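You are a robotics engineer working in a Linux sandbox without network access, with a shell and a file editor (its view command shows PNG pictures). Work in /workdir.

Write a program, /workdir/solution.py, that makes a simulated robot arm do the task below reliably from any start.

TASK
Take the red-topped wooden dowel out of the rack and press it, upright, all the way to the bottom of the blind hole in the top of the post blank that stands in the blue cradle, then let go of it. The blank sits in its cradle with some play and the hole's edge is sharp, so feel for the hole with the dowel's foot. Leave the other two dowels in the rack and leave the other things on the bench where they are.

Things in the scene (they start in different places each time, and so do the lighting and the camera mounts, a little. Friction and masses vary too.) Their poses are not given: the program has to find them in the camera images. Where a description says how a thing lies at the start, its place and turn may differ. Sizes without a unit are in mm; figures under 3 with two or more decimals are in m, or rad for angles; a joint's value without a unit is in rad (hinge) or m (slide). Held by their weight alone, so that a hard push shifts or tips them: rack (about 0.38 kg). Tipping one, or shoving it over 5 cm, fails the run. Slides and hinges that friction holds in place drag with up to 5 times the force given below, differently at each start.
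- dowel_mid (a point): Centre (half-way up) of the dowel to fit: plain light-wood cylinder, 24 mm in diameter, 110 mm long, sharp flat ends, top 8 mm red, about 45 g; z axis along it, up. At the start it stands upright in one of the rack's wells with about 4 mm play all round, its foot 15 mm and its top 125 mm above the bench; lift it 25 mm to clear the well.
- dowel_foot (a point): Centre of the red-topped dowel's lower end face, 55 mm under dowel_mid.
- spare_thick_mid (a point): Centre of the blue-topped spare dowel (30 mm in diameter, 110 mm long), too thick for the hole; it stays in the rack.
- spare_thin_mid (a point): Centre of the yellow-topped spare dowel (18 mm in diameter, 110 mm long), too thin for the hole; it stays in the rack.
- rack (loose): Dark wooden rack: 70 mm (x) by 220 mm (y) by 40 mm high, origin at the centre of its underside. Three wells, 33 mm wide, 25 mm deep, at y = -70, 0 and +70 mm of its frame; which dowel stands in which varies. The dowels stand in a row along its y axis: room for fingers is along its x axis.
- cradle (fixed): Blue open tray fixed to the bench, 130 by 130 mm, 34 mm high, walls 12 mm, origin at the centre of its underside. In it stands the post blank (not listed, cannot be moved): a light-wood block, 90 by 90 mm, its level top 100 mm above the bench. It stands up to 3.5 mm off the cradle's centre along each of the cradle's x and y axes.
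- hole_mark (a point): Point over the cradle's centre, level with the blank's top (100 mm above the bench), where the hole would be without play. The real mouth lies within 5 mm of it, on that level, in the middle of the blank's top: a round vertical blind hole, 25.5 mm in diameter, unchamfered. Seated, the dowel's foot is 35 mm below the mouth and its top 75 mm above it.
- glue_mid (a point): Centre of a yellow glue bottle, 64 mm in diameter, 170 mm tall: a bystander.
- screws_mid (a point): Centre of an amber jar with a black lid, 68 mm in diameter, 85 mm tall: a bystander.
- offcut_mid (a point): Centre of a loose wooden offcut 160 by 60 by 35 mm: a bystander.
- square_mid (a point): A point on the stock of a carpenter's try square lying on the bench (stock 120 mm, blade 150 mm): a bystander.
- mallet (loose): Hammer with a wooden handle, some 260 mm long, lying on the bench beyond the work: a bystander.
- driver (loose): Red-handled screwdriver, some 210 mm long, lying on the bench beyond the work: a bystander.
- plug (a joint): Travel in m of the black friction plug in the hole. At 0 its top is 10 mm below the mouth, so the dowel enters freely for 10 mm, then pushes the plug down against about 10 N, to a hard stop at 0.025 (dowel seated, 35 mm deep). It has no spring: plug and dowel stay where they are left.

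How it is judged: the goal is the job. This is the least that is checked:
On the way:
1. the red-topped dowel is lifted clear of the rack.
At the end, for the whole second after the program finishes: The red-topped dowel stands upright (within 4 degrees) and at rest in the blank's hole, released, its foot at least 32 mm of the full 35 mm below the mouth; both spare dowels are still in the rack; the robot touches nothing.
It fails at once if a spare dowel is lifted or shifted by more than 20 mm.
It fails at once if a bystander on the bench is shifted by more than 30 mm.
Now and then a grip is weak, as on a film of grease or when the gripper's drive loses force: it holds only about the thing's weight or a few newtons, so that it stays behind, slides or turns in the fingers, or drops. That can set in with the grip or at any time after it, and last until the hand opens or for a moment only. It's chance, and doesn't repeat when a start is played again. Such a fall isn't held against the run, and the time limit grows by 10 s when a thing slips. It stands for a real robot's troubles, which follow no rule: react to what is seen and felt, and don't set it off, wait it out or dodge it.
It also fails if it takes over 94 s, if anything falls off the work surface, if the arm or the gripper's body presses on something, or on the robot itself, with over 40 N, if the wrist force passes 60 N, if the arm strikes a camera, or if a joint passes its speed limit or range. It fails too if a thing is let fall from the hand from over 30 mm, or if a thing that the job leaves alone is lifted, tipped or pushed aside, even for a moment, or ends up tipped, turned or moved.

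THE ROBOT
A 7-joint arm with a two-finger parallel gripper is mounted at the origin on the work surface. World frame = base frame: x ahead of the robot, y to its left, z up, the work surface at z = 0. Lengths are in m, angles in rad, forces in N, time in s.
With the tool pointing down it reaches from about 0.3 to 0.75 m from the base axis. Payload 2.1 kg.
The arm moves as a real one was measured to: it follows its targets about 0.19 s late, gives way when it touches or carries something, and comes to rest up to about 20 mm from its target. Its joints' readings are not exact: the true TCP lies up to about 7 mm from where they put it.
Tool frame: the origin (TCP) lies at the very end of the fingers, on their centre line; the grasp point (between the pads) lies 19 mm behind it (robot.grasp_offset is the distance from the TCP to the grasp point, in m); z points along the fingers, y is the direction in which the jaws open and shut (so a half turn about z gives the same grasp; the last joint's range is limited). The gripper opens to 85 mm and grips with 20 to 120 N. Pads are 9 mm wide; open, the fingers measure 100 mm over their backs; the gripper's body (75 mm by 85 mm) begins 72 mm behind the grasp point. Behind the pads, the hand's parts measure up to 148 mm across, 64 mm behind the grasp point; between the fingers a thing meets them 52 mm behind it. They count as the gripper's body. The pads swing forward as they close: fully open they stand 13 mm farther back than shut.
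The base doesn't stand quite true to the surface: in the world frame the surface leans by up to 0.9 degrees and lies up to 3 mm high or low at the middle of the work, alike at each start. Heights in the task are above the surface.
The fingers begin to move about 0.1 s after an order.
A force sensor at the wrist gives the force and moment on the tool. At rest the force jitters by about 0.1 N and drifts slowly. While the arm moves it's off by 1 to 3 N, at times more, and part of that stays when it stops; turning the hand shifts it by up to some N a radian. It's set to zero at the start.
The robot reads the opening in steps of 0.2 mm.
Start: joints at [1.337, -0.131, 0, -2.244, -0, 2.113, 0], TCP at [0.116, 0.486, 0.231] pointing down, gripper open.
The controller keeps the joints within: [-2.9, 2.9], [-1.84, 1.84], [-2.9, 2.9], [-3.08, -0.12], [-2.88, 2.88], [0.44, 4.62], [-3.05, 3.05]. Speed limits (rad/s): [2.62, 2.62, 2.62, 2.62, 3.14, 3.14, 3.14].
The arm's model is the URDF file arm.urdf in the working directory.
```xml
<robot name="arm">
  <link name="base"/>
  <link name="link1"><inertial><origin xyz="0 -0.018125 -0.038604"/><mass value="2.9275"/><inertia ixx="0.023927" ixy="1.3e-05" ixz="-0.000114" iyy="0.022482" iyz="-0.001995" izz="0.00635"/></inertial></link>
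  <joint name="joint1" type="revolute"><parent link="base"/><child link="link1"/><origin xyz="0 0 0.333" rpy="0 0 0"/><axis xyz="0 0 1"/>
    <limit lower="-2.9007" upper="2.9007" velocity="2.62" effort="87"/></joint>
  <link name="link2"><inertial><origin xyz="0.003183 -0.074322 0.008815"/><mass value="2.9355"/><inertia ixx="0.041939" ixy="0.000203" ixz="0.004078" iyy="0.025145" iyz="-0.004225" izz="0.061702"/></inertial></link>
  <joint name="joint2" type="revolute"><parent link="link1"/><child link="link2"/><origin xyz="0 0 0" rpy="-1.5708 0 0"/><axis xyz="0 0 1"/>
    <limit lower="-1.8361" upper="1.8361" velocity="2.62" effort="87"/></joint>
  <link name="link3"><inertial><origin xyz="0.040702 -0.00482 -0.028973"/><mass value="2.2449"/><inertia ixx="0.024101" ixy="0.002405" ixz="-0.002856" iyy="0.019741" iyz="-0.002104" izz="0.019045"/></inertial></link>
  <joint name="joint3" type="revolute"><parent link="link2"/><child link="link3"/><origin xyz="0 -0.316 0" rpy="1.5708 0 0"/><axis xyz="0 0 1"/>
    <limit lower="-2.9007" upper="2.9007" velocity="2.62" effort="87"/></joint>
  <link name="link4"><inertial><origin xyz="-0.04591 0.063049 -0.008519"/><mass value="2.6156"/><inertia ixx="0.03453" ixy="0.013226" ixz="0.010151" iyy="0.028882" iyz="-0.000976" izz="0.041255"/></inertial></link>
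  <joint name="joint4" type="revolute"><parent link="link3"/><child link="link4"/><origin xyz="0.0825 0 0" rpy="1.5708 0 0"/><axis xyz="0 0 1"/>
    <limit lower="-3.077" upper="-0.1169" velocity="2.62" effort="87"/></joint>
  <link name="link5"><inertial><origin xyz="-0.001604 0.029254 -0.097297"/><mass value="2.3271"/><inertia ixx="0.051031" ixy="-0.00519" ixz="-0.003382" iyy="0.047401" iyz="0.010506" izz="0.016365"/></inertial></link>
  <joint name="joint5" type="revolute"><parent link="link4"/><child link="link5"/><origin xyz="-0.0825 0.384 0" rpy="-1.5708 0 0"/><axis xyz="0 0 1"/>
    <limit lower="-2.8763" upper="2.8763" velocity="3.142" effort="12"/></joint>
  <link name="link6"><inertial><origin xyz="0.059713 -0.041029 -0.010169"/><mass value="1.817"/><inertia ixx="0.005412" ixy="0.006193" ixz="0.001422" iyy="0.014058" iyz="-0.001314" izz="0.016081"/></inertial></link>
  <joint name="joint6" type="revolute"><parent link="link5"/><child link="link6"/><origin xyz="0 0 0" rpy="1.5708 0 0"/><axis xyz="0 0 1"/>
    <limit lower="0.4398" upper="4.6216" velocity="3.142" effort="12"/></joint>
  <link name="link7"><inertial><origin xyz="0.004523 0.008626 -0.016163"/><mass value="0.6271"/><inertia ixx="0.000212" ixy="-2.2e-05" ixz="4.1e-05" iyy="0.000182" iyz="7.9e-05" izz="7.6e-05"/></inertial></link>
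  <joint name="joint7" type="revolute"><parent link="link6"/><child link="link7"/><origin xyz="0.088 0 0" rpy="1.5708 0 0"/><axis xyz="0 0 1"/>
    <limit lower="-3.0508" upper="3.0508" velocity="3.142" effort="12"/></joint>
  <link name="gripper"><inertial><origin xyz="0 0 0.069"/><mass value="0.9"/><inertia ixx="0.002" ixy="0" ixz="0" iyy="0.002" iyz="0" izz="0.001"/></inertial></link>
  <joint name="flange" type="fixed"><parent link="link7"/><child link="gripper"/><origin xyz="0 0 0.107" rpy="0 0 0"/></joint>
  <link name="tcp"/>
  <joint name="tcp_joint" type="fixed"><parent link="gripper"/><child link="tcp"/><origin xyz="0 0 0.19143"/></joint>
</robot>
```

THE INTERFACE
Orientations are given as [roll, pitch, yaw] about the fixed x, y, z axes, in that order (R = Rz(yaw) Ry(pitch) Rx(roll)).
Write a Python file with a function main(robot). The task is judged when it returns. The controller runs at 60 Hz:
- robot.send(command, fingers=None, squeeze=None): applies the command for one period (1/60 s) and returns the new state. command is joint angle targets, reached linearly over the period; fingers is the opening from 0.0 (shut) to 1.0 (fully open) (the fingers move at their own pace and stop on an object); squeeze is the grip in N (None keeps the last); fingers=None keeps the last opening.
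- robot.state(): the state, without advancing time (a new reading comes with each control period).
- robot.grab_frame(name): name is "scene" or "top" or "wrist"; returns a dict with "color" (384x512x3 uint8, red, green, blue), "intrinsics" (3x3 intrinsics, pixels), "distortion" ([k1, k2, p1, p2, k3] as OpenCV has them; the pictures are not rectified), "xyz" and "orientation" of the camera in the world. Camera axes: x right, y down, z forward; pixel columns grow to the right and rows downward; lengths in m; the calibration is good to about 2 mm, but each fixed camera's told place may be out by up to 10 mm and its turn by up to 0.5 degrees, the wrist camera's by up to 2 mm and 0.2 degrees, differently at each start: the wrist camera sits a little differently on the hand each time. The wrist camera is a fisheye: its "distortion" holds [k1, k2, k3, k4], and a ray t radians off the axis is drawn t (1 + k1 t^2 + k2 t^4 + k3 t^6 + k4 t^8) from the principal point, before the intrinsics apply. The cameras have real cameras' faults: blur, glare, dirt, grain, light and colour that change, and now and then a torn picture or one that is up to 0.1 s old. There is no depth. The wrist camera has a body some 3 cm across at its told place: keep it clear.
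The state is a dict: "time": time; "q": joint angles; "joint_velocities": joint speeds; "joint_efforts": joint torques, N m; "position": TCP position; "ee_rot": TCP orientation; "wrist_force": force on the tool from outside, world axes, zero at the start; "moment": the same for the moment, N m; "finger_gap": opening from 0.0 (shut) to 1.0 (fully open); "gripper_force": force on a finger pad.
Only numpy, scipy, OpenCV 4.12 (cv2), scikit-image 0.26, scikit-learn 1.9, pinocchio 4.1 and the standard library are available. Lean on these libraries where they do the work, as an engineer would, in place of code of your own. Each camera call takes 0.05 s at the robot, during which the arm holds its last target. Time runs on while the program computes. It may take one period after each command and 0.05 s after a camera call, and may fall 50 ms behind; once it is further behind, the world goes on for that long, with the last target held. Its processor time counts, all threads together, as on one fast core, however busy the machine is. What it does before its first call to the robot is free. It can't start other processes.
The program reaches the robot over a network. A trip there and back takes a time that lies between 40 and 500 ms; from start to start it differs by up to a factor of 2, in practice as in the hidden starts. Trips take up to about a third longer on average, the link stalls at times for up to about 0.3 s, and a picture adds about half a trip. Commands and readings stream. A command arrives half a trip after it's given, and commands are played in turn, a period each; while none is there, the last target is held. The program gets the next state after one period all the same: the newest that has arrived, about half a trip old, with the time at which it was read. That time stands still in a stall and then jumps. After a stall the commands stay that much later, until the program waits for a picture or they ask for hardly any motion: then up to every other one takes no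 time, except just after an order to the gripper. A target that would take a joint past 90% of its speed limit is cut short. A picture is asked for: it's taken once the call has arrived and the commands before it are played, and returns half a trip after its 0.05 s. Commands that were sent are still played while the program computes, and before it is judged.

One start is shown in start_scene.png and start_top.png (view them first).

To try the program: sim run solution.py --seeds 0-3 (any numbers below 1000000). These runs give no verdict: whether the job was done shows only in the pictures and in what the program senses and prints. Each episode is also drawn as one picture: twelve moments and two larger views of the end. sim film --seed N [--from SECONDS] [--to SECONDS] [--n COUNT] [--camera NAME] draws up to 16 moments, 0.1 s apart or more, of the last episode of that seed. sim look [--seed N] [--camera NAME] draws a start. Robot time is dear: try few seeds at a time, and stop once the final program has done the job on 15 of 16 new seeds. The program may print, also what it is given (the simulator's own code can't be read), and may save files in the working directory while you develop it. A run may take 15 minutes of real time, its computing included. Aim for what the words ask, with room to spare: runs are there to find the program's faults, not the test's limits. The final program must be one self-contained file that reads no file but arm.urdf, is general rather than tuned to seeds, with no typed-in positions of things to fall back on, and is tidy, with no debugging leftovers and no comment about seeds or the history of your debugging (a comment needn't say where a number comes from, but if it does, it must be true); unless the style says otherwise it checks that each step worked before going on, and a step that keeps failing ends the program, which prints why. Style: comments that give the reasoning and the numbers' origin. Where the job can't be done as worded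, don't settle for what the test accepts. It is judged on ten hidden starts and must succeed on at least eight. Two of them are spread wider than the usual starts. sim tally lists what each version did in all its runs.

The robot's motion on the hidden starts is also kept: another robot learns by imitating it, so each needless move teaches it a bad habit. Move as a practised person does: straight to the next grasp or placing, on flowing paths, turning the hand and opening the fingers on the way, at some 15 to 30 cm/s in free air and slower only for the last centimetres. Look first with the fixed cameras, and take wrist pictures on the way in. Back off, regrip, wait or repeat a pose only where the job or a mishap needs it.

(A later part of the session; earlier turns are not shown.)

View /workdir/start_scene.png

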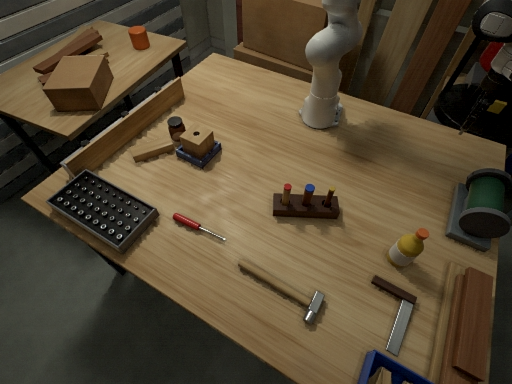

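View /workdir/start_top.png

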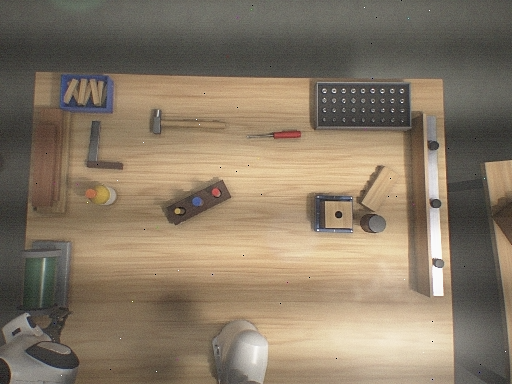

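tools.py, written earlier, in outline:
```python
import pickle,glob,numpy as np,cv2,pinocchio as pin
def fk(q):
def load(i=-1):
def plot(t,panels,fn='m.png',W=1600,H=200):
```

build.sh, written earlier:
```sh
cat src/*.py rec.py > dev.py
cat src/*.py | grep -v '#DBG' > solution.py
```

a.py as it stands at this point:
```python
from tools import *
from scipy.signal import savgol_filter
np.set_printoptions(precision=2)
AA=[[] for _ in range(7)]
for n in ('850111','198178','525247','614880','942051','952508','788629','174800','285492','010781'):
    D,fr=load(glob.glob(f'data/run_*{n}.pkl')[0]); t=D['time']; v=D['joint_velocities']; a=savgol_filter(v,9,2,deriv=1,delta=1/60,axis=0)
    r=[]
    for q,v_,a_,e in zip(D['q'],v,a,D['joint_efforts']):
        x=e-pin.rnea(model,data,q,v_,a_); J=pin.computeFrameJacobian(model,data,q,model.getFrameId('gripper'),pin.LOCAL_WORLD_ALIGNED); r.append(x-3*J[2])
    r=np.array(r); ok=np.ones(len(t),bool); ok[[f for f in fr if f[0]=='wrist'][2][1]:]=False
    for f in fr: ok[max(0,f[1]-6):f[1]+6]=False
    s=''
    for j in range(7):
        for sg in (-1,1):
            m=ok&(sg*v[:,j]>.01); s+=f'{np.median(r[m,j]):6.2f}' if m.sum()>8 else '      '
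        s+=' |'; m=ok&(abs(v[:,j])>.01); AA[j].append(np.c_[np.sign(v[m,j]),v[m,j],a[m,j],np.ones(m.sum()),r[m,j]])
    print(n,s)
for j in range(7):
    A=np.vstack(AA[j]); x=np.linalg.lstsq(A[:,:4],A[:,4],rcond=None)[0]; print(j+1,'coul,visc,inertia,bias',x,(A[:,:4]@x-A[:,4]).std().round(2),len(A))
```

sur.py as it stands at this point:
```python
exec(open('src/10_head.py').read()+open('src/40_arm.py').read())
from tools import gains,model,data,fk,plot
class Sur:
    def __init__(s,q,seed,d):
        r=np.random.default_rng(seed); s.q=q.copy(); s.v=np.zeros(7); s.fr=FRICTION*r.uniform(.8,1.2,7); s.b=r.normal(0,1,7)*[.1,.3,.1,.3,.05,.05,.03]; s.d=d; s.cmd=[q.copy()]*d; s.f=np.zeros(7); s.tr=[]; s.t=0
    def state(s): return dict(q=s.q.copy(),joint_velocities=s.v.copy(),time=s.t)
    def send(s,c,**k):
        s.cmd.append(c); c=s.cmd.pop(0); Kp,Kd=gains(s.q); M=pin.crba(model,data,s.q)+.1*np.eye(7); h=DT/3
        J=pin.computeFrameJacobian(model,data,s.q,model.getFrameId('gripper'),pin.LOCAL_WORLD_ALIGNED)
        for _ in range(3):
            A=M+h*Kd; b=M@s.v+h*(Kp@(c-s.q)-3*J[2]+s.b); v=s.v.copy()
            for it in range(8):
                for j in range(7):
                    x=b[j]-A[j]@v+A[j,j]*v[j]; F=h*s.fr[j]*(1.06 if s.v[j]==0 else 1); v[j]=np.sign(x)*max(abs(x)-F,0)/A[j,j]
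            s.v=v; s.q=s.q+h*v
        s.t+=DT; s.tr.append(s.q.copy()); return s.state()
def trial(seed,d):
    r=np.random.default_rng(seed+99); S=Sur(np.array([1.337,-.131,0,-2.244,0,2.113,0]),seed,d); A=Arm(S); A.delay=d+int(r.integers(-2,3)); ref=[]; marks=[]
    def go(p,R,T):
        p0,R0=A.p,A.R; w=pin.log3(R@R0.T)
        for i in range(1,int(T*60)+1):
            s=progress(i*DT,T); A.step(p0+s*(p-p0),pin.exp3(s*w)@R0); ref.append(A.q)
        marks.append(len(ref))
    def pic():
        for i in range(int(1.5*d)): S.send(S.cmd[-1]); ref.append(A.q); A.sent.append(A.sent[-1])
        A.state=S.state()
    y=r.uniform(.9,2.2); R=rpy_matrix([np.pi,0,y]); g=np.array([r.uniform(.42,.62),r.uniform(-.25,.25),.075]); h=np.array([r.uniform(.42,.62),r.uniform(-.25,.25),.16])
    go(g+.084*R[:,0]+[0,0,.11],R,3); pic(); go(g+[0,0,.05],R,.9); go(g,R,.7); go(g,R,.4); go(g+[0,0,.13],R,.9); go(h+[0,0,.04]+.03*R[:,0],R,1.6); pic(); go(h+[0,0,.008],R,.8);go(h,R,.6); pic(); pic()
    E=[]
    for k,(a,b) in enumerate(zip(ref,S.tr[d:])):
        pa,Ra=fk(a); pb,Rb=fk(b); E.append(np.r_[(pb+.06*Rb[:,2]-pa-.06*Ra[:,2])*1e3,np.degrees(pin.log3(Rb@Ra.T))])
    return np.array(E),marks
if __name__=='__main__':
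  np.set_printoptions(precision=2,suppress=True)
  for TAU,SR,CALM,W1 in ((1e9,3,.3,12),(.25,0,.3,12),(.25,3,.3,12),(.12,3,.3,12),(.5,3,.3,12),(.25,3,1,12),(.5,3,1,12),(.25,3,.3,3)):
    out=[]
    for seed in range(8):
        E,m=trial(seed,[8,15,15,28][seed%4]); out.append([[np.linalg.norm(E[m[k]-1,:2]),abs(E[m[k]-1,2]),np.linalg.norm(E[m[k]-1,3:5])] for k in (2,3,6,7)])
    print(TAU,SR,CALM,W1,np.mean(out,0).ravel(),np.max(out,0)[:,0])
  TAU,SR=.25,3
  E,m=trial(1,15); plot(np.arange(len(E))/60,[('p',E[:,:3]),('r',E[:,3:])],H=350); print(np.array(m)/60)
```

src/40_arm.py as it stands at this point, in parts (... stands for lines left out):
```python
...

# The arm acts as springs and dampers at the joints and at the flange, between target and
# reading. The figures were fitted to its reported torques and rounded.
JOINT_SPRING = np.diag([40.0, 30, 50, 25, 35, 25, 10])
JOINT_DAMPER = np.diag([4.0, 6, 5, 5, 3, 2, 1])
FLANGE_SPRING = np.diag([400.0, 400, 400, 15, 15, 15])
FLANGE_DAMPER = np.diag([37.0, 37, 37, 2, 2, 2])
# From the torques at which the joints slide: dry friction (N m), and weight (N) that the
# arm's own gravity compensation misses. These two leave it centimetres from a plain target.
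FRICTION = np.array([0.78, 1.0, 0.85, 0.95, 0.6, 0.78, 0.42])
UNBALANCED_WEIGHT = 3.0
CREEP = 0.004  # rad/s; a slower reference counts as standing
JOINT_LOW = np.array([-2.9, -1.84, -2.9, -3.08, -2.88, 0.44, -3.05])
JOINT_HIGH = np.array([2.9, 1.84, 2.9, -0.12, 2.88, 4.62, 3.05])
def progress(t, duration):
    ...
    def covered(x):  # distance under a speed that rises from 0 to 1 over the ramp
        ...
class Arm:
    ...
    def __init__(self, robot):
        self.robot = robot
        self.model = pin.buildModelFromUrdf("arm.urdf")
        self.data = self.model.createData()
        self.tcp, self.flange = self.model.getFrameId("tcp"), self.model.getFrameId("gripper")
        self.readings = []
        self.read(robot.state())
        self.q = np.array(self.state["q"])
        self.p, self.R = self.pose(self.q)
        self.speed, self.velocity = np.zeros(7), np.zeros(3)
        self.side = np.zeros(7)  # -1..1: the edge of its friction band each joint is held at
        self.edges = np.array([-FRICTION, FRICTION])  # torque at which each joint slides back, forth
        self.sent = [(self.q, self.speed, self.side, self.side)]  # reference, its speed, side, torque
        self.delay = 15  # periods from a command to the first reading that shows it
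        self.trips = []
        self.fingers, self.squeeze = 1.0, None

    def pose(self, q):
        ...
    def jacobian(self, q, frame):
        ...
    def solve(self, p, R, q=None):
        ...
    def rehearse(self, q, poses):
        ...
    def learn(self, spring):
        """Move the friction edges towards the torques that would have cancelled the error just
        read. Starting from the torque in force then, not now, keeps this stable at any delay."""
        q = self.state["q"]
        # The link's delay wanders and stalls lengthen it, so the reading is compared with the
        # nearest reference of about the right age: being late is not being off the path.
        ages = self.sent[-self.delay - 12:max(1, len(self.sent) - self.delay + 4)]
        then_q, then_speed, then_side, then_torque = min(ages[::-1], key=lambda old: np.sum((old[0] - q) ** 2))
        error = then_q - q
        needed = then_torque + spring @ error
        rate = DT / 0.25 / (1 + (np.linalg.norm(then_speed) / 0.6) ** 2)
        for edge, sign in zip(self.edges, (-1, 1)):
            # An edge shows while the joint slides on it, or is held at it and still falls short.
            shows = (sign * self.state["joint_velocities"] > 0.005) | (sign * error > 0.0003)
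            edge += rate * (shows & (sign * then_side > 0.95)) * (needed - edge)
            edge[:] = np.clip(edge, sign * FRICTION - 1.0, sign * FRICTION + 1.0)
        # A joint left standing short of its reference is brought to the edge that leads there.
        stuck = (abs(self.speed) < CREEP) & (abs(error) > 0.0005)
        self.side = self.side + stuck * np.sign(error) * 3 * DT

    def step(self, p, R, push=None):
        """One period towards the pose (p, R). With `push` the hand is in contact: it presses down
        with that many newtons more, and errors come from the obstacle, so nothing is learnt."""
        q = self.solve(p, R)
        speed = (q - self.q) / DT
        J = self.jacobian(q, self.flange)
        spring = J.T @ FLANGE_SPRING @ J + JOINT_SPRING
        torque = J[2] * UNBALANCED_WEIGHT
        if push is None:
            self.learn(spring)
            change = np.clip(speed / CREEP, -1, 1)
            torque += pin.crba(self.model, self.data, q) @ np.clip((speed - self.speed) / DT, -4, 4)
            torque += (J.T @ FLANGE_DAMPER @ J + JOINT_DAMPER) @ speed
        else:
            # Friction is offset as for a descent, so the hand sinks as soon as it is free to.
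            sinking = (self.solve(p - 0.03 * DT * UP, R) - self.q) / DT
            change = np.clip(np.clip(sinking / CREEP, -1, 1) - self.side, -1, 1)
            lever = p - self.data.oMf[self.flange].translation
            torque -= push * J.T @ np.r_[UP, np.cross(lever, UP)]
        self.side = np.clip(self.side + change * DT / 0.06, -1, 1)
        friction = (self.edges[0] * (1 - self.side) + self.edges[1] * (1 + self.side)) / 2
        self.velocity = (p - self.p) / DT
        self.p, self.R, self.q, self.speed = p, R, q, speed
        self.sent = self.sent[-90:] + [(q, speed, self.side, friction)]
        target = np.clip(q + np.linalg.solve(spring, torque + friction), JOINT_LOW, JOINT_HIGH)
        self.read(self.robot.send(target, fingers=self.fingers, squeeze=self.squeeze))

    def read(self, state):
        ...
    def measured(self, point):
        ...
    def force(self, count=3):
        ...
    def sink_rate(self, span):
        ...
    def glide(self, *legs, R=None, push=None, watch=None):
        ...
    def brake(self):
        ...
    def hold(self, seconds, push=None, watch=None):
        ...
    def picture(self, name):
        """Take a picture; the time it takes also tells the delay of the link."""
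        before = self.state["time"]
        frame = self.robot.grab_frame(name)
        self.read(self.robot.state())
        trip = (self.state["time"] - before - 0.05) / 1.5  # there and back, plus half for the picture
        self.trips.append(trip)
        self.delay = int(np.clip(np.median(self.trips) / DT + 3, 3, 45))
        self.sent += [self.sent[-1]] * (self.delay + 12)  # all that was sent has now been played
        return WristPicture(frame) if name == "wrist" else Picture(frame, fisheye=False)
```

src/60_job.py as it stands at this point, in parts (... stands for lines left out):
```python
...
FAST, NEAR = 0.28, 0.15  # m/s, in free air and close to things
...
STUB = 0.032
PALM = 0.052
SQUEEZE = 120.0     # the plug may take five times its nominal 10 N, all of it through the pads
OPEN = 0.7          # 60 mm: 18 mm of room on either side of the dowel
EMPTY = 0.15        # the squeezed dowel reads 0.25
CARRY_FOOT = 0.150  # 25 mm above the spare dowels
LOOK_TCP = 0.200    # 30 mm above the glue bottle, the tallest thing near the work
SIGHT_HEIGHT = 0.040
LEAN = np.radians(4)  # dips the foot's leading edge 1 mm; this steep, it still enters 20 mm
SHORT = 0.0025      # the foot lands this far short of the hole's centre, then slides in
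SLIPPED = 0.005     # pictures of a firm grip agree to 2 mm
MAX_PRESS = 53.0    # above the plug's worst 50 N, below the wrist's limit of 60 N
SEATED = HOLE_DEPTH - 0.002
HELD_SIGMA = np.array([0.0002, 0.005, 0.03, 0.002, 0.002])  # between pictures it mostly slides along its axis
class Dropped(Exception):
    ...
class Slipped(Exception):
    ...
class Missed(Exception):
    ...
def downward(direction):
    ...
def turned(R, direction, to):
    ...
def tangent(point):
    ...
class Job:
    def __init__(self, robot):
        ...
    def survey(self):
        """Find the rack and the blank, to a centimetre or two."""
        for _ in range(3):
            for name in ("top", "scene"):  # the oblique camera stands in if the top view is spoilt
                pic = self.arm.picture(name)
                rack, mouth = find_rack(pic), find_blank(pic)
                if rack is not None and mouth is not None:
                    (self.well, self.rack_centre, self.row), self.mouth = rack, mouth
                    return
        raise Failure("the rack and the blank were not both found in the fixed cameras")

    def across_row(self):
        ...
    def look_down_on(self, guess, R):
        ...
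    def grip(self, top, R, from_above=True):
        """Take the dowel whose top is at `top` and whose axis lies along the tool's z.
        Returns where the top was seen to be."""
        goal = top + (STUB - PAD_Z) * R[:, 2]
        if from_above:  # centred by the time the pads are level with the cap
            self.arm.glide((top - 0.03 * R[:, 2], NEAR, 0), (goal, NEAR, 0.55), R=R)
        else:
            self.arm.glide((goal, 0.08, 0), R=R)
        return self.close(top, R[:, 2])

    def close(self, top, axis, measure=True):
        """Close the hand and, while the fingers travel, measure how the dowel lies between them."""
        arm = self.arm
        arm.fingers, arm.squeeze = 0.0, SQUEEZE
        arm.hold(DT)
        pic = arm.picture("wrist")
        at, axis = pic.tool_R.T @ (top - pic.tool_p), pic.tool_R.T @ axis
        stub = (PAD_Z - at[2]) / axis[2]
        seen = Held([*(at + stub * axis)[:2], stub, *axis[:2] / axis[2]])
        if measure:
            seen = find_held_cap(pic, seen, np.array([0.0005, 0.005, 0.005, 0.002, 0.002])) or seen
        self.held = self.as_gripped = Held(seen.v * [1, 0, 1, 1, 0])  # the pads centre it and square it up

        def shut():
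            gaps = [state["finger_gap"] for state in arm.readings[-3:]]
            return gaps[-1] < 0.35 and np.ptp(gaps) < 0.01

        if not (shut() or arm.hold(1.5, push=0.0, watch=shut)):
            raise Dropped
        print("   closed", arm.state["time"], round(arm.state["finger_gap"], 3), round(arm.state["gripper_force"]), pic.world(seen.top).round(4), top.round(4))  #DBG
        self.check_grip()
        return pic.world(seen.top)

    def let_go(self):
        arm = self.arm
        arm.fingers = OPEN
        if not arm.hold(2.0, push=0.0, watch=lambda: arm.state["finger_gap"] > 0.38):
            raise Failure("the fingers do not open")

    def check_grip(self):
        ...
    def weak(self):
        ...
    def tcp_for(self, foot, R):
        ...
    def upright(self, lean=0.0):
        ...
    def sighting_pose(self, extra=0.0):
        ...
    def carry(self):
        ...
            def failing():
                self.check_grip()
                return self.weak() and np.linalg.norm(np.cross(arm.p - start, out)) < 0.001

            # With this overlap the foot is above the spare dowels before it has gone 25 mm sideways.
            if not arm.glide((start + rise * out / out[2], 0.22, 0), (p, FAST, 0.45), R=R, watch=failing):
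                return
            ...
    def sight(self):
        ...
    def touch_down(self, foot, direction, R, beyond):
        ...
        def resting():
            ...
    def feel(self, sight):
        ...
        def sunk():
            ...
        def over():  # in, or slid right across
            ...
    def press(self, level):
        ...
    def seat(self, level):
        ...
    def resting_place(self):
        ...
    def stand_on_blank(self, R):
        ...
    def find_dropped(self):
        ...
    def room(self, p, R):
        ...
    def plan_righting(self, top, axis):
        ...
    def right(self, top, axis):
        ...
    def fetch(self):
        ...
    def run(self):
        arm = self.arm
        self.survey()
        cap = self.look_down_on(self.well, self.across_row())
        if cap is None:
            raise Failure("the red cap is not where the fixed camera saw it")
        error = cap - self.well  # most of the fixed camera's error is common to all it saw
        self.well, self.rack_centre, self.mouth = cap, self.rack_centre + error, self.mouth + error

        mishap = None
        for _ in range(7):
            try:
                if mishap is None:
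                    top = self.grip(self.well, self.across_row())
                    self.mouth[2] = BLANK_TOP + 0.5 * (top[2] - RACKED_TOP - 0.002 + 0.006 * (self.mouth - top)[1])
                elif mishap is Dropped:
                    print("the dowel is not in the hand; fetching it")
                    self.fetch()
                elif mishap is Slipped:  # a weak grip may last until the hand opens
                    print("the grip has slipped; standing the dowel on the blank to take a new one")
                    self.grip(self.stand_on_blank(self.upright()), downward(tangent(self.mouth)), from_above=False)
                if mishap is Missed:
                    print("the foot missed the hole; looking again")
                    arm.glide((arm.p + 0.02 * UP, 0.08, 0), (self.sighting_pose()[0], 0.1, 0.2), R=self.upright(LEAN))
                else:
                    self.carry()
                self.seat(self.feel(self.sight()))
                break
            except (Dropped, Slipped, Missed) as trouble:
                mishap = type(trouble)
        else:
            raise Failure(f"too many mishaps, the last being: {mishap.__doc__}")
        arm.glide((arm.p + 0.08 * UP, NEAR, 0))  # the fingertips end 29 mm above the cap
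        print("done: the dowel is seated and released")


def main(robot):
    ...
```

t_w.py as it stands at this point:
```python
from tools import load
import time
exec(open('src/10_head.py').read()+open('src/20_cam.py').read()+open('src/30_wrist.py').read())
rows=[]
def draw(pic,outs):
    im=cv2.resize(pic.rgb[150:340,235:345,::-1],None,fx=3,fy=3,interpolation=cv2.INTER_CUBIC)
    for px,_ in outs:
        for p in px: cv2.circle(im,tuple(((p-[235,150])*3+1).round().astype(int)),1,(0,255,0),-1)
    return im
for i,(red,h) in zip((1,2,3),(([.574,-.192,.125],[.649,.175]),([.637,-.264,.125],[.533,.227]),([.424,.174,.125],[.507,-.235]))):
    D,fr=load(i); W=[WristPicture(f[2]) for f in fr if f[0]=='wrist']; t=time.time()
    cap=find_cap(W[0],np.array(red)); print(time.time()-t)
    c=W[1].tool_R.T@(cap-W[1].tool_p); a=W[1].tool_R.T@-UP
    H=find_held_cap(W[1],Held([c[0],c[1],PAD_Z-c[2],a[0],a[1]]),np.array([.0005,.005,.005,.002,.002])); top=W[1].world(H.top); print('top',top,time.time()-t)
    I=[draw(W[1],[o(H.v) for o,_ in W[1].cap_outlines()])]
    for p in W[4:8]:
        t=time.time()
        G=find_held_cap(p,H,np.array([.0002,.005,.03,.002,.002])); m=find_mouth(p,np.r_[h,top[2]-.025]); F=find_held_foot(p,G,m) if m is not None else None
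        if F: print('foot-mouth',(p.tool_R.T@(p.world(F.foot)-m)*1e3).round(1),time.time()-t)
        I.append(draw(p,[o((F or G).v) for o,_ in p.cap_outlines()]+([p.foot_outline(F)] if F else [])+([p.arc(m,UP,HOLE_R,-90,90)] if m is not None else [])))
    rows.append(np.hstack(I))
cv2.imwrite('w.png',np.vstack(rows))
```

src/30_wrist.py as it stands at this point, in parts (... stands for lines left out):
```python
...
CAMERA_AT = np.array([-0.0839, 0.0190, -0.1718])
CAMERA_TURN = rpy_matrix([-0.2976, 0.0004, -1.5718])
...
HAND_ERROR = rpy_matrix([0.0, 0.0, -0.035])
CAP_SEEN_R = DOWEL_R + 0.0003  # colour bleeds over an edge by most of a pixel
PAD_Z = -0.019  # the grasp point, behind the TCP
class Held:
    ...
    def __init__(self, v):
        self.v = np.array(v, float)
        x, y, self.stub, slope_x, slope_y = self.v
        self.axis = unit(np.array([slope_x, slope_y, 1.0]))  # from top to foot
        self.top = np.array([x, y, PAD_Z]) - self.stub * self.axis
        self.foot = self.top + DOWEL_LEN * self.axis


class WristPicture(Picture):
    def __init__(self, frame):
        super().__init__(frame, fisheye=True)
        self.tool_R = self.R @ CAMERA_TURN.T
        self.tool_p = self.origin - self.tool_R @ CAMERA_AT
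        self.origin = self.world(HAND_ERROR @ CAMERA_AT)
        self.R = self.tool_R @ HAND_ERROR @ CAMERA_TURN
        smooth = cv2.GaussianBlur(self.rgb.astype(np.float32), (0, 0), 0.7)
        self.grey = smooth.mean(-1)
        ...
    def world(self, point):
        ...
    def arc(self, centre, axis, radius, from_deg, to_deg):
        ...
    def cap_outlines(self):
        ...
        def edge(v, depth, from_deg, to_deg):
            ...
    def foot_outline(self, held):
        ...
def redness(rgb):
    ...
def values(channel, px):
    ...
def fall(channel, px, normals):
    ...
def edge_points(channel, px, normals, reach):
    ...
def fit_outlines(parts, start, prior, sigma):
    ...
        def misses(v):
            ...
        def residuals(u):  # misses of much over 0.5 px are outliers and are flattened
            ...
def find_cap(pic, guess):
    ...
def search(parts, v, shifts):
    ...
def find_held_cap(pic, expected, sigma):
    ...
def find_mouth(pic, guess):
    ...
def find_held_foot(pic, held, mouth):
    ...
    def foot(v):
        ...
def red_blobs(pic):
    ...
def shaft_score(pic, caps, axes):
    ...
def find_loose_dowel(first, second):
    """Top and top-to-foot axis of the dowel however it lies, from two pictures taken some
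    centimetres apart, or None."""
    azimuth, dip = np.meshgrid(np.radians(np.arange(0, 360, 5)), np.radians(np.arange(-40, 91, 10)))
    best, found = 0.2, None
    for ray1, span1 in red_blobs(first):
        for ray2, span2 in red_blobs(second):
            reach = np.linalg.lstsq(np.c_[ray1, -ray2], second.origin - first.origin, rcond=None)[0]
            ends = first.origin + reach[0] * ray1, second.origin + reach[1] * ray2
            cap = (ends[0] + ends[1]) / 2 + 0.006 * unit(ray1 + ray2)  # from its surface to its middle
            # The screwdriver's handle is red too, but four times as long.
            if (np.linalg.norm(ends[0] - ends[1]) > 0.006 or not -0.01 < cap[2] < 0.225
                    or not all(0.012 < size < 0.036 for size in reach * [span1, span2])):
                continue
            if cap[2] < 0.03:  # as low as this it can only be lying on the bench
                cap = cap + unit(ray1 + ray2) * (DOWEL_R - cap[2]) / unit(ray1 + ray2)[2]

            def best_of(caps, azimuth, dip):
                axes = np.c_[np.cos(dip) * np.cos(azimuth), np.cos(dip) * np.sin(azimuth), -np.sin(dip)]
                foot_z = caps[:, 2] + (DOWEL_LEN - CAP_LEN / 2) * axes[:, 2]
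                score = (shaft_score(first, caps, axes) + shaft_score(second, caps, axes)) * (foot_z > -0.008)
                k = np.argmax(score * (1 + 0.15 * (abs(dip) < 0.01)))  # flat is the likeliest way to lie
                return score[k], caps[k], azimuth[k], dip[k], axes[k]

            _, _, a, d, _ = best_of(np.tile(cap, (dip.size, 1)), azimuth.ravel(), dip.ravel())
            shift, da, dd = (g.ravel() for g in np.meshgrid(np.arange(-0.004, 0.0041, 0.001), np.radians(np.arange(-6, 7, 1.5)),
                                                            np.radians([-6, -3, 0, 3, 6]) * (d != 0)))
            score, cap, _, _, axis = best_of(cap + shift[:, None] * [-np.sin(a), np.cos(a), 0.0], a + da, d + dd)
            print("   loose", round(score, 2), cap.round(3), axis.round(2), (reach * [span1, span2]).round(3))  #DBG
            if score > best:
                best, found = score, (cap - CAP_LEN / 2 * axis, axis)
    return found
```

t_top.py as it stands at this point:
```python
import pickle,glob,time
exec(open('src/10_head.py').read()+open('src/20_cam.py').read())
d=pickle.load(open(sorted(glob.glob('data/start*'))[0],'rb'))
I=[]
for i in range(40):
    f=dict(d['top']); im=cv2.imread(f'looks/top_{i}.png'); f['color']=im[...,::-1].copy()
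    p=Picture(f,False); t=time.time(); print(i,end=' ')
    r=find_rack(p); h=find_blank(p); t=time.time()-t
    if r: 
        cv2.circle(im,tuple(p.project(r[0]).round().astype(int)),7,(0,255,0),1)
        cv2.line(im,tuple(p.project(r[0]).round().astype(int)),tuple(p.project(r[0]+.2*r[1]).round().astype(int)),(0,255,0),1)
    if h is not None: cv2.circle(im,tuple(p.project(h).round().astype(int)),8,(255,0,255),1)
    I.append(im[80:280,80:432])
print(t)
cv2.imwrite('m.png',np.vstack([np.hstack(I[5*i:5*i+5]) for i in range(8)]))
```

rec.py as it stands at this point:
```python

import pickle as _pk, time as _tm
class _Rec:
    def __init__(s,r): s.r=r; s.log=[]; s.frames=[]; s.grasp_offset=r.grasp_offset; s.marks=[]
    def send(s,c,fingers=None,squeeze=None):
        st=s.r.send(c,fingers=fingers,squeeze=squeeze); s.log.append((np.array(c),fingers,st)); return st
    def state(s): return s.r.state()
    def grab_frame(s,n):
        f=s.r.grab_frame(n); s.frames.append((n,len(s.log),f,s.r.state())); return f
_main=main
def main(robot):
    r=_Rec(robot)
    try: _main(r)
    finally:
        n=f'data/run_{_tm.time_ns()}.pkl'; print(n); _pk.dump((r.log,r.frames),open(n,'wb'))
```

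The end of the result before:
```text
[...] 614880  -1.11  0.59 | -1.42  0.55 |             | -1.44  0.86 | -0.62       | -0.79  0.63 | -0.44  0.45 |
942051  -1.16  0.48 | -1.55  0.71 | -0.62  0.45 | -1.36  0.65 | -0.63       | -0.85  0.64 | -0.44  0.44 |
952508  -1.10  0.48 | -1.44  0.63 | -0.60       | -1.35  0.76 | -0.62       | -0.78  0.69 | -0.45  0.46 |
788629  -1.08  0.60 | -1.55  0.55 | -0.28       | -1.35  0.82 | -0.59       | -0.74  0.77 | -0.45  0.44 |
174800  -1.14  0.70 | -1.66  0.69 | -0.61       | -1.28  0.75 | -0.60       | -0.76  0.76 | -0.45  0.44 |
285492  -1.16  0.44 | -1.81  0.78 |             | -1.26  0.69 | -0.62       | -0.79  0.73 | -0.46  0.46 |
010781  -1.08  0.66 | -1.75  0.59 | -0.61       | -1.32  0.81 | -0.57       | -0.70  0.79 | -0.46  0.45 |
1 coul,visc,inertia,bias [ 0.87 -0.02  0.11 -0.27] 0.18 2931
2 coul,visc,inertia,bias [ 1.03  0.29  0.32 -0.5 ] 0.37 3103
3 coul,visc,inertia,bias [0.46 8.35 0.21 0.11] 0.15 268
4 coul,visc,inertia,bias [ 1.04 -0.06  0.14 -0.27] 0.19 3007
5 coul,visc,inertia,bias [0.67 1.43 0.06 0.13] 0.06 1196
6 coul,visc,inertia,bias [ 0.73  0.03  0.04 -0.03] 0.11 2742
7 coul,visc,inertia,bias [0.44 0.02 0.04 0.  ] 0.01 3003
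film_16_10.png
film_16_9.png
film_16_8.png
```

```bash
cd /workdir; cat > replay.py <<'E'
import pickle,glob,numpy as np
class Replay:
    def __init__(s,n): s.log,s.fr=pickle.load(open(glob.glob(f'data/run_*{n}.pkl')[0],'rb')); s.i=0; s.k=0; s.st=dict(s.fr[0][3],time=0.); s.hook=None
    def state(s): return s.st
    def send(s,c,**k):
        s.st=s.log[s.i][2]; s.i+=1
        if s.hook: s.hook()
        return s.st
    def grab_frame(s,n):
        f=s.fr[s.k]; s.k+=1; s.st=f[3]; s.i=f[1]; return f[2]
E
cat > a.py <<'E'
from tools import plot,glob
from replay import *
exec(open('solution.py').read())
P=[]
for n in ('952508','285492'):
    r=Replay(n); j=Job(r); L=[]
    def hook():
        a=j.arm; ages=a.sent[::-1]; k=np.argmin([np.sum((o[0]-r.st['q'])**2) for o in ages]); e=ages[min(a.delay-1,len(ages)-1)][0]-r.st['q']
        L.append(np.r_[r.st['time'],a.edges[0]+FRICTION,a.edges[1]-FRICTION,min(k,40),a.delay,1e3*(ages[k][0]-r.st['q']),a.speed])
    r.hook=hook
    try: j.run()
    except Exception as e: print(repr(e))
    L=np.array(L); L=L[L[:,0]<9.5]
    plot(L[:,0],[('lo',L[:,1:8]),('hi',L[:,8:15]),('delay',L[:,15:17]),('err',L[:,17:24]),('speed',L[:,24:])],fn='t.png',H=160); P.append(cv2.imread('t.png'))
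cv2.imwrite('m.png',np.vstack(P))
E
python3 a.py
```

View /workdir/m.png

View /workdir/pics/film_16_9.png

```text
done: the dowel is seated and released
done: the dowel is seated and released
```

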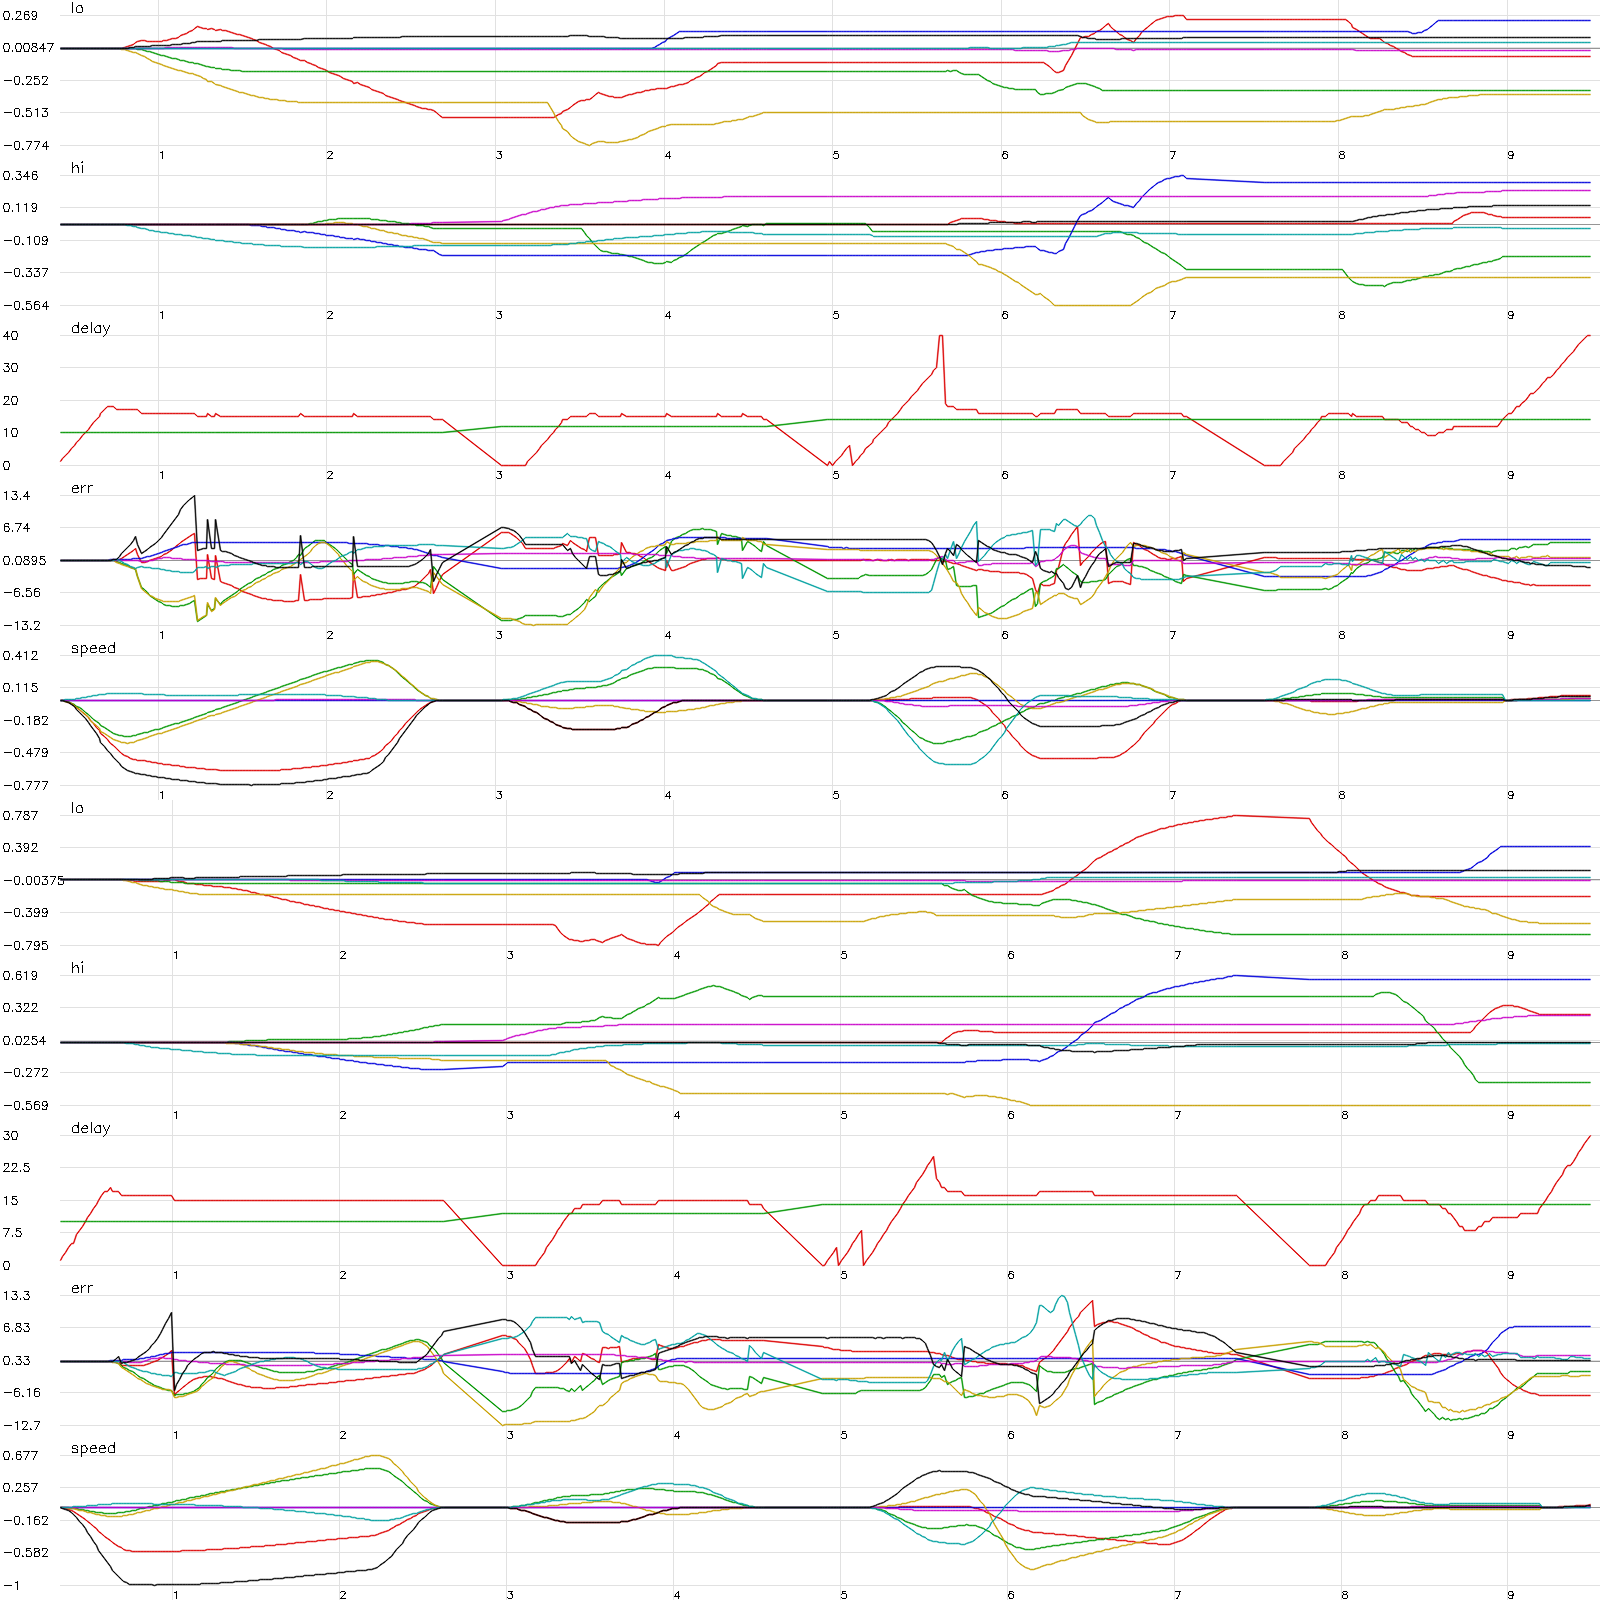

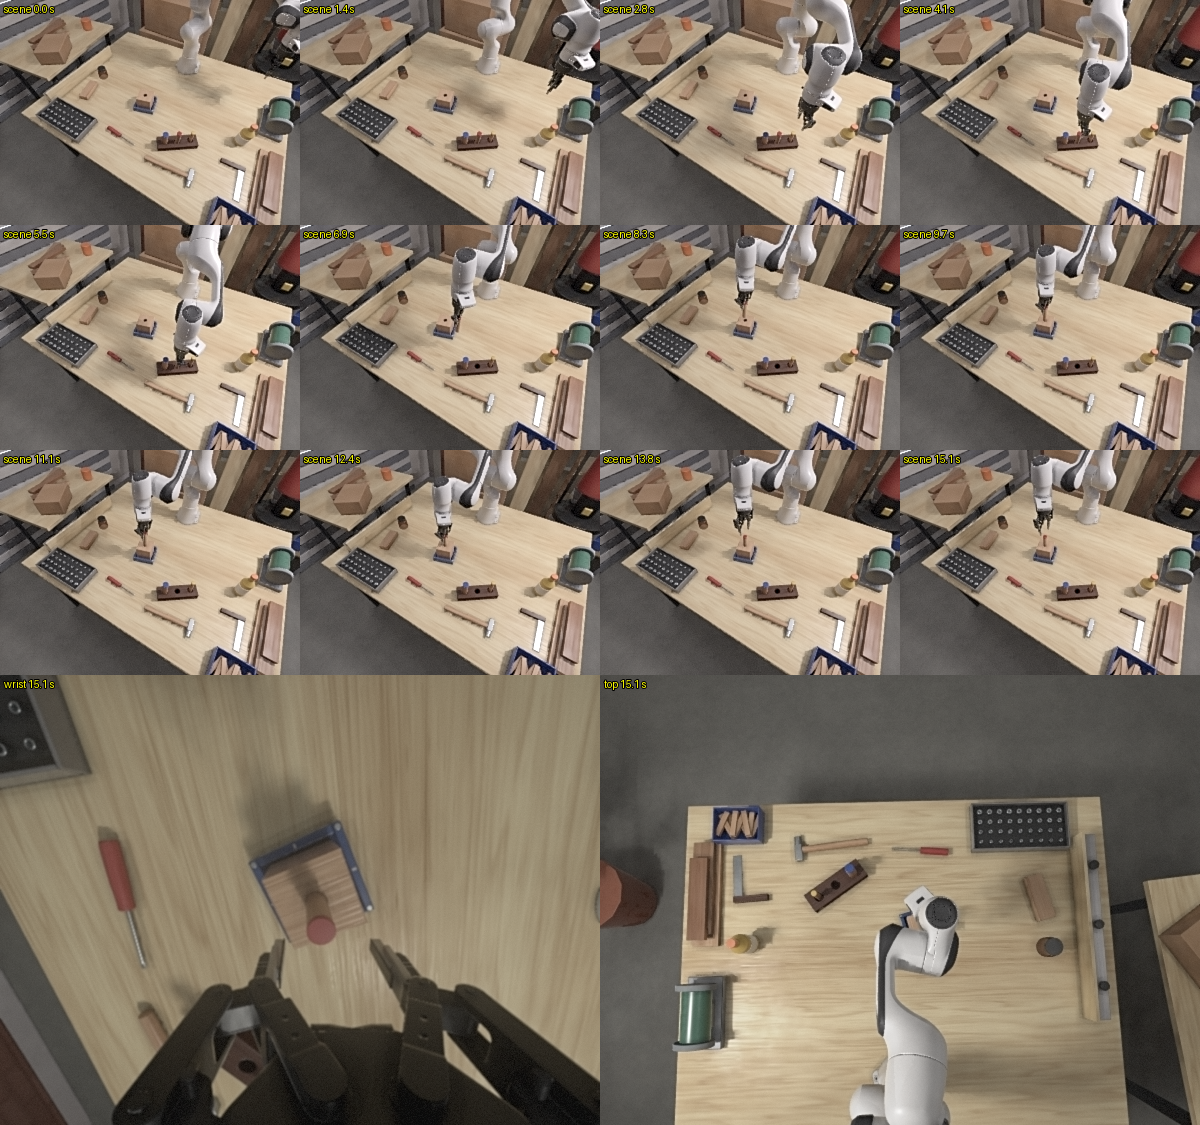

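```bash
cd /workdir; python3 - <<'E'
def rep(s,a,b):
    assert a in s,a
    return s.replace(a,b)
s=open('src/40_arm.py').read()
a=s.index('# From the torques at which'); b=s.index('CREEP =')
s=s[:a]+'''# Also from its torques: the weight (N) that its own gravity compensation misses, the motors'
# inertia (kg m^2), and the torques (N m) at which each joint slides backwards and forwards.
# Weight and friction are what leave it centimetres from a plain target.
UNBALANCED_WEIGHT = 3.0
MOTOR_INERTIA = np.array([0.1, 0.1, 0.1, 0.1, 0.05, 0.05, 0.05])
FRICTION = np.array([[-0.85, -1.5, -0.4, -1.3, -0.6, -0.77, -0.35],
                     [0.85, 0.62, 0.9, 0.77, 0.72, 0.72, 0.52]])
'''+s[b:]
s=rep(s,"np.array([-FRICTION, FRICTION])  # torque at which each joint slides back, forth","FRICTION.copy()  # refined as the arm moves")
s=rep(s,'''        error = then_q - q
''','''        error = then_q - q
        stride = then_speed * DT  # nor is the fraction of a period between two references
        error -= stride * np.clip(error @ stride / (stride @ stride + 1e-12), -0.5, 0.5)
''')
s=rep(s,"/ 0.6) ** 2)","/ 0.2) ** 4)  # fast moves hide friction")
s=rep(s,"for edge, sign in zip(self.edges, (-1, 1)):","for edge, usual, sign in zip(self.edges, FRICTION, (-1, 1)):")
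s=rep(s,"sign * FRICTION - 1.0, sign * FRICTION + 1.0","usual - 0.7, usual + 0.7")
s=rep(s,"torque += pin.crba(self.model, self.data, q) @ np.clip","inertia = pin.crba(self.model, self.data, q) + np.diag(MOTOR_INERTIA)\n            torque += inertia @ np.clip")
s=rep(s,'''        trip = (self.state["time"] - before - 0.05) / 1.5  # there and back, plus half for the picture
        self.trips.append(trip)
''','''        # There and back, plus half a trip for the picture; the very first reading was not old yet.
        self.trips.append((self.state["time"] - before - 0.05) / (1.5 if self.trips else 1.0))
''')
s=rep(s,"/ DT + 3, 3, 45","/ DT + 4, 4, 50")
open('src/40_arm.py','w').write(s)

s=open('src/60_job.py').read()
s=rep(s,'''                    top = self.grip(self.well, self.across_row())
                    self.mouth[2] = BLANK_TOP + 0.5 * (top[2] - RACKED_TOP - 0.002 + 0.006 * (self.mouth - top)[1])
''','''                    self.grip(self.well, self.across_row())
''')
s=rep(s,'''                    (self.well, self.rack_centre, self.row), self.mouth = rack, mouth
''','''                    cap, self.rack_centre, self.row = rack
                    self.well, self.mouth = cap + bench(cap) * UP, mouth + bench(mouth) * UP
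''')
s=rep(s,'''lies along the tool's z.
        Returns where the top was seen to be."""''','''lies along the tool's z."""''')
s=rep(s,"        return self.close(top, R[:, 2])","        self.close(top, R[:, 2])")
a=s.index('        at, axis = pic.tool_R.T'); b=s.index('        def shut')
s=s[:a]+'''        if measure:
            expected = Held.of(top, axis, pic.tool_p, pic.tool_R)
            seen = find_held_cap(pic, expected, np.array([0.0005, 0.005, 0.005, 0.002, 0.002]))
            top = top if seen is None else pic.world(seen.top)

'''+s[b:]
a=s.index('        print("   closed"'); b=s.index('    def let_go')
s=s[:a]+'''        self.check_grip()
        held = Held.of(top, axis, arm.state["position"], rpy_matrix(arm.state["ee_rot"]))
        print("   closed", arm.state["time"], round(arm.state["finger_gap"], 3), round(arm.state["gripper_force"]), top.round(4), (held.v * 1e3).round(1))  #DBG
        # The pads centre it and square it up. Pictures show it 1 to 3 mm farther out once squeezed.
        self.held = self.as_gripped = Held(held.v * [1, 0, 1, 1, 0] - [0, 0, 0.002, 0, 0])

'''+s[b:]
open('src/60_job.py','w').write(s)

s=open('src/30_wrist.py').read()
s=rep(s,'''

class WristPicture''','''
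    @classmethod
    def of(cls, top, axis, tool_p, tool_R):
        """From its top and axis in the world."""
        top, axis = tool_R.T @ (top - tool_p), tool_R.T @ axis
        stub = (PAD_Z - top[2]) / axis[2]
        return cls([*(top + stub * axis)[:2], stub, *axis[:2] / axis[2]])


class WristPicture''')
s=rep(s,"(DOWEL_R - cap[2])","(bench(cap) + DOWEL_R - cap[2])")
open('src/30_wrist.py','w').write(s)
s=open('src/10_head.py').read()
s+='''def bench(point):
    """Height of the bench under a point. It leans alike at each start: the slope was fitted to
    the heights at which the foot met the blank, which scatter about it by 1.5 mm."""
    return 0.0003 + 0.0075 * point[1]


'''
open('src/10_head.py','w').write(s)

s=open('rec.py').read()
s=rep(s,"        st=s.r.send(c,","""        st=s.r.state(); z=st['position'][2]
        if s.at is None and st['gripper_force']>60: s.at=st['position'].copy()
        if s.at is not None and s.n is None and _F and eval(_F[0],dict(globals(),d=np.linalg.norm((st['position']-s.at)[:2]),up=z-s.at[2],z=z,F=st['wrist_force'][2],t=st['time'])): s.n=0; print('   FAULT',st['time'])
        if s.n is not None:
            s.n+=1
            if s.n<=_F[2] and fingers==0: fingers=_F[1] if _F[1] else 0
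            elif s.n>2 and fingers: s.n=10**6
        st=s.r.send(c,""")
s=rep(s,"s.log.append(","st=dict(st,gripper_force=5.) if s.n is not None and s.n<=_F[2] and len(_F)>3 else st; s.log.append(")
s=rep(s,"s.marks=[]","s.at=None; s.n=None")
s=rep(s,"class _Rec","_F=None\nclass _Rec")
open('rec.py','w').write(s)
E
cat > fault.sh <<'E'
sed "s/^_F=None/_F=$2/" dev.py > fault.py; sim run fault.py --seeds $1
E
sh build.sh; sh fault.sh 11 "('d>.07',.4,20)"; sh fault.sh 12 "('d>.2',.4,20)"
```

```text
seed 11: ran (64.43 s, 0.54 s of it while the program computed)
  peaks (forces smoothed over 0.04 s; joint_speed as a share of its limit): {'wrist_N': 29.16, 'joint_speed': 0.69}
  printed:
       cap 0.92 60 [ 0.4552 -0.1881  0.0128]
       heldcap [20, 18] [ 1.8 -0.  34.1 -0.9 -0.3]
       closed 6.05 0.247 117 [ 0.456  -0.1869  0.1255] [ 1.6 -0.4 33.4 -0.4 -1.8]
       FAULT 7.4833
    the dowel is not in the hand; fetching it
       loose 0.66 [0.393 0.136 0.108] [ 0.2  -0.87  0.45] [0.024 0.024]
       righting 0.017 1.6026064710199301 [inf inf 3.3 3.  3.5 inf inf]
       closed 16.5333 0.203 117 [0.3922 0.14   0.1064] [ 1.0700e+01 -2.0000e-01  1.5800e+01 -1.0007e+03 -1.0000e+00]
       cap 0.5 57 [0.4158 0.0664 0.0083]
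       cap 0.49 58 [0.4161 0.0659 0.0083]
    the dowel is not in the hand; fetching it
       loose 0.62 [ 0.397 -0.035  0.012] [ 0.31 -0.95 -0.  ] [0.025 0.026]
       righting 0.011 2.047205924804934 [inf inf 3.3 2.6 3.  inf inf]
       closed 33.8833 0.203 114 [ 0.3957 -0.0313  0.012 ] [ 3.4900e+01 -1.9000e+00  2.4200e+01 -3.0728e+03 -2.8000e+00]
    the dowel is not in the hand; fetching it
       loose 0.73 [ 0.389 -0.029  0.012] [ 0.34 -0.94 -0.  ] [0.024 0.023]
       righting 0.006 2.1413521481429045 [inf inf 3.2 2.6 3.  inf inf]
       closed 43.525 0.198 118 [ 0.3873 -0.0254  0.0121] [ 3.3800e+01 -1.5000e+00  2.5100e+01 -3.0796e+03 -1.9000e+00]
       cap 0.93 60 [0.4189 0.0479 0.0124]
       heldcap [21, 16] [ 1.  -0.4 33.7 -2.   2.9]
       closed 55.425 0.247 117 [0.419  0.0493 0.2114] [ 1.  -0.9 33.1 -0.8  0.7]
       heldcap [16, 14] [ 1.2 -0.5 32.9 -1.7  0.1]
       mouth 68.1 30 [0.4147 0.0751 0.1009]
       foot 14 13 17.0 [ 1.3 -0.7 32.6 -3.8 -2.8]
       touch 58.15 [0.41560227 0.07251652 0.10051553] [0.41469285 0.07512652 0.10088496] [ 0.9 -2.6 -0.4]
       slid 59.0333 [-0.7  4.1 -3.1] [-0.18  0.98  0.  ]
       pressed 61.2 35.2 23.1 27.3 12.263126261371317 True False
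       heldcap [16, 13] [ 1.5 -0.7 32.4 -4.3 -2.8]
       depth 35.2 -0.2 True
    done: the dowel is seated and released
    data/run_1799219671212694930.pkl
seed 11 drawn, picture: /workdir/pics/film_17_11.png
1 run
seed 12: ran (39.62 s, 0.23 s of it while the program computed)
  peaks (forces smoothed over 0.04 s; joint_speed as a share of its limit): {'wrist_N': 25.48, 'joint_speed': 0.51}
  printed:
       cap 0.93 60 [0.5069 0.3868 0.0127]
       heldcap [21, 18] [ 4.  -1.6 33.9 -2.9 -0.4]
       closed 4.9833 0.242 117 [0.5051 0.3901 0.1304] [ 3.9 -1.8 33.4 -1.4 -1.7]
       FAULT 6.8833
    the dowel is not in the hand; fetching it
       loose 0.48 [ 0.572 -0.111  0.011] [-0.05  1.   -0.  ] [0.024 0.024]
       righting 0.025 3.221842559572948 [inf inf inf inf inf inf 3.7]
       closed 18.1417 0.205 118 [ 0.5717 -0.1154  0.0115] [ 1.120e+01  4.000e-01  4.480e+01 -9.992e+02  2.300e+00]
       cap 0.9 52 [ 0.6163 -0.3733  0.0126]
       heldcap [21, 15] [ 1.9 -1.4 33.2 -5.5 -0.7]
       closed 30.725 0.247 117 [ 0.6176 -0.3704  0.2092] [ 1.9 -1.7 32.8 -3.3 -2.3]
       heldcap [16, 19] [ 2.4 -0.1 32.3 -5.5  0.2]
       mouth 84.3 30 [ 0.6267 -0.3424  0.0978]
       foot 15 13 14.6 [  2.5  -0.2  31.4 -25.5   4.1]
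       touch 33.4667 [ 0.62543479 -0.34496494  0.09760444] [ 0.62669256 -0.34238474  0.09784748] [-1.3 -2.6 -0.2]
       slid 34.3667 [ 2.2  3.8 -3.2] [ 0.48  0.88 -0.  ]
       pressed 36.35 35.7 19.5 23.4 12.438426486839793 True False
       heldcap [17, 18] [  2.6  -0.2  31.3 -25.8   4. ]
       depth 35.4 -0.1 True
    done: the dowel is seated and released
    data/run_1799219759539604576.pkl
seed 12 drawn, picture: /workdir/pics/film_18_12.png
1 run
```

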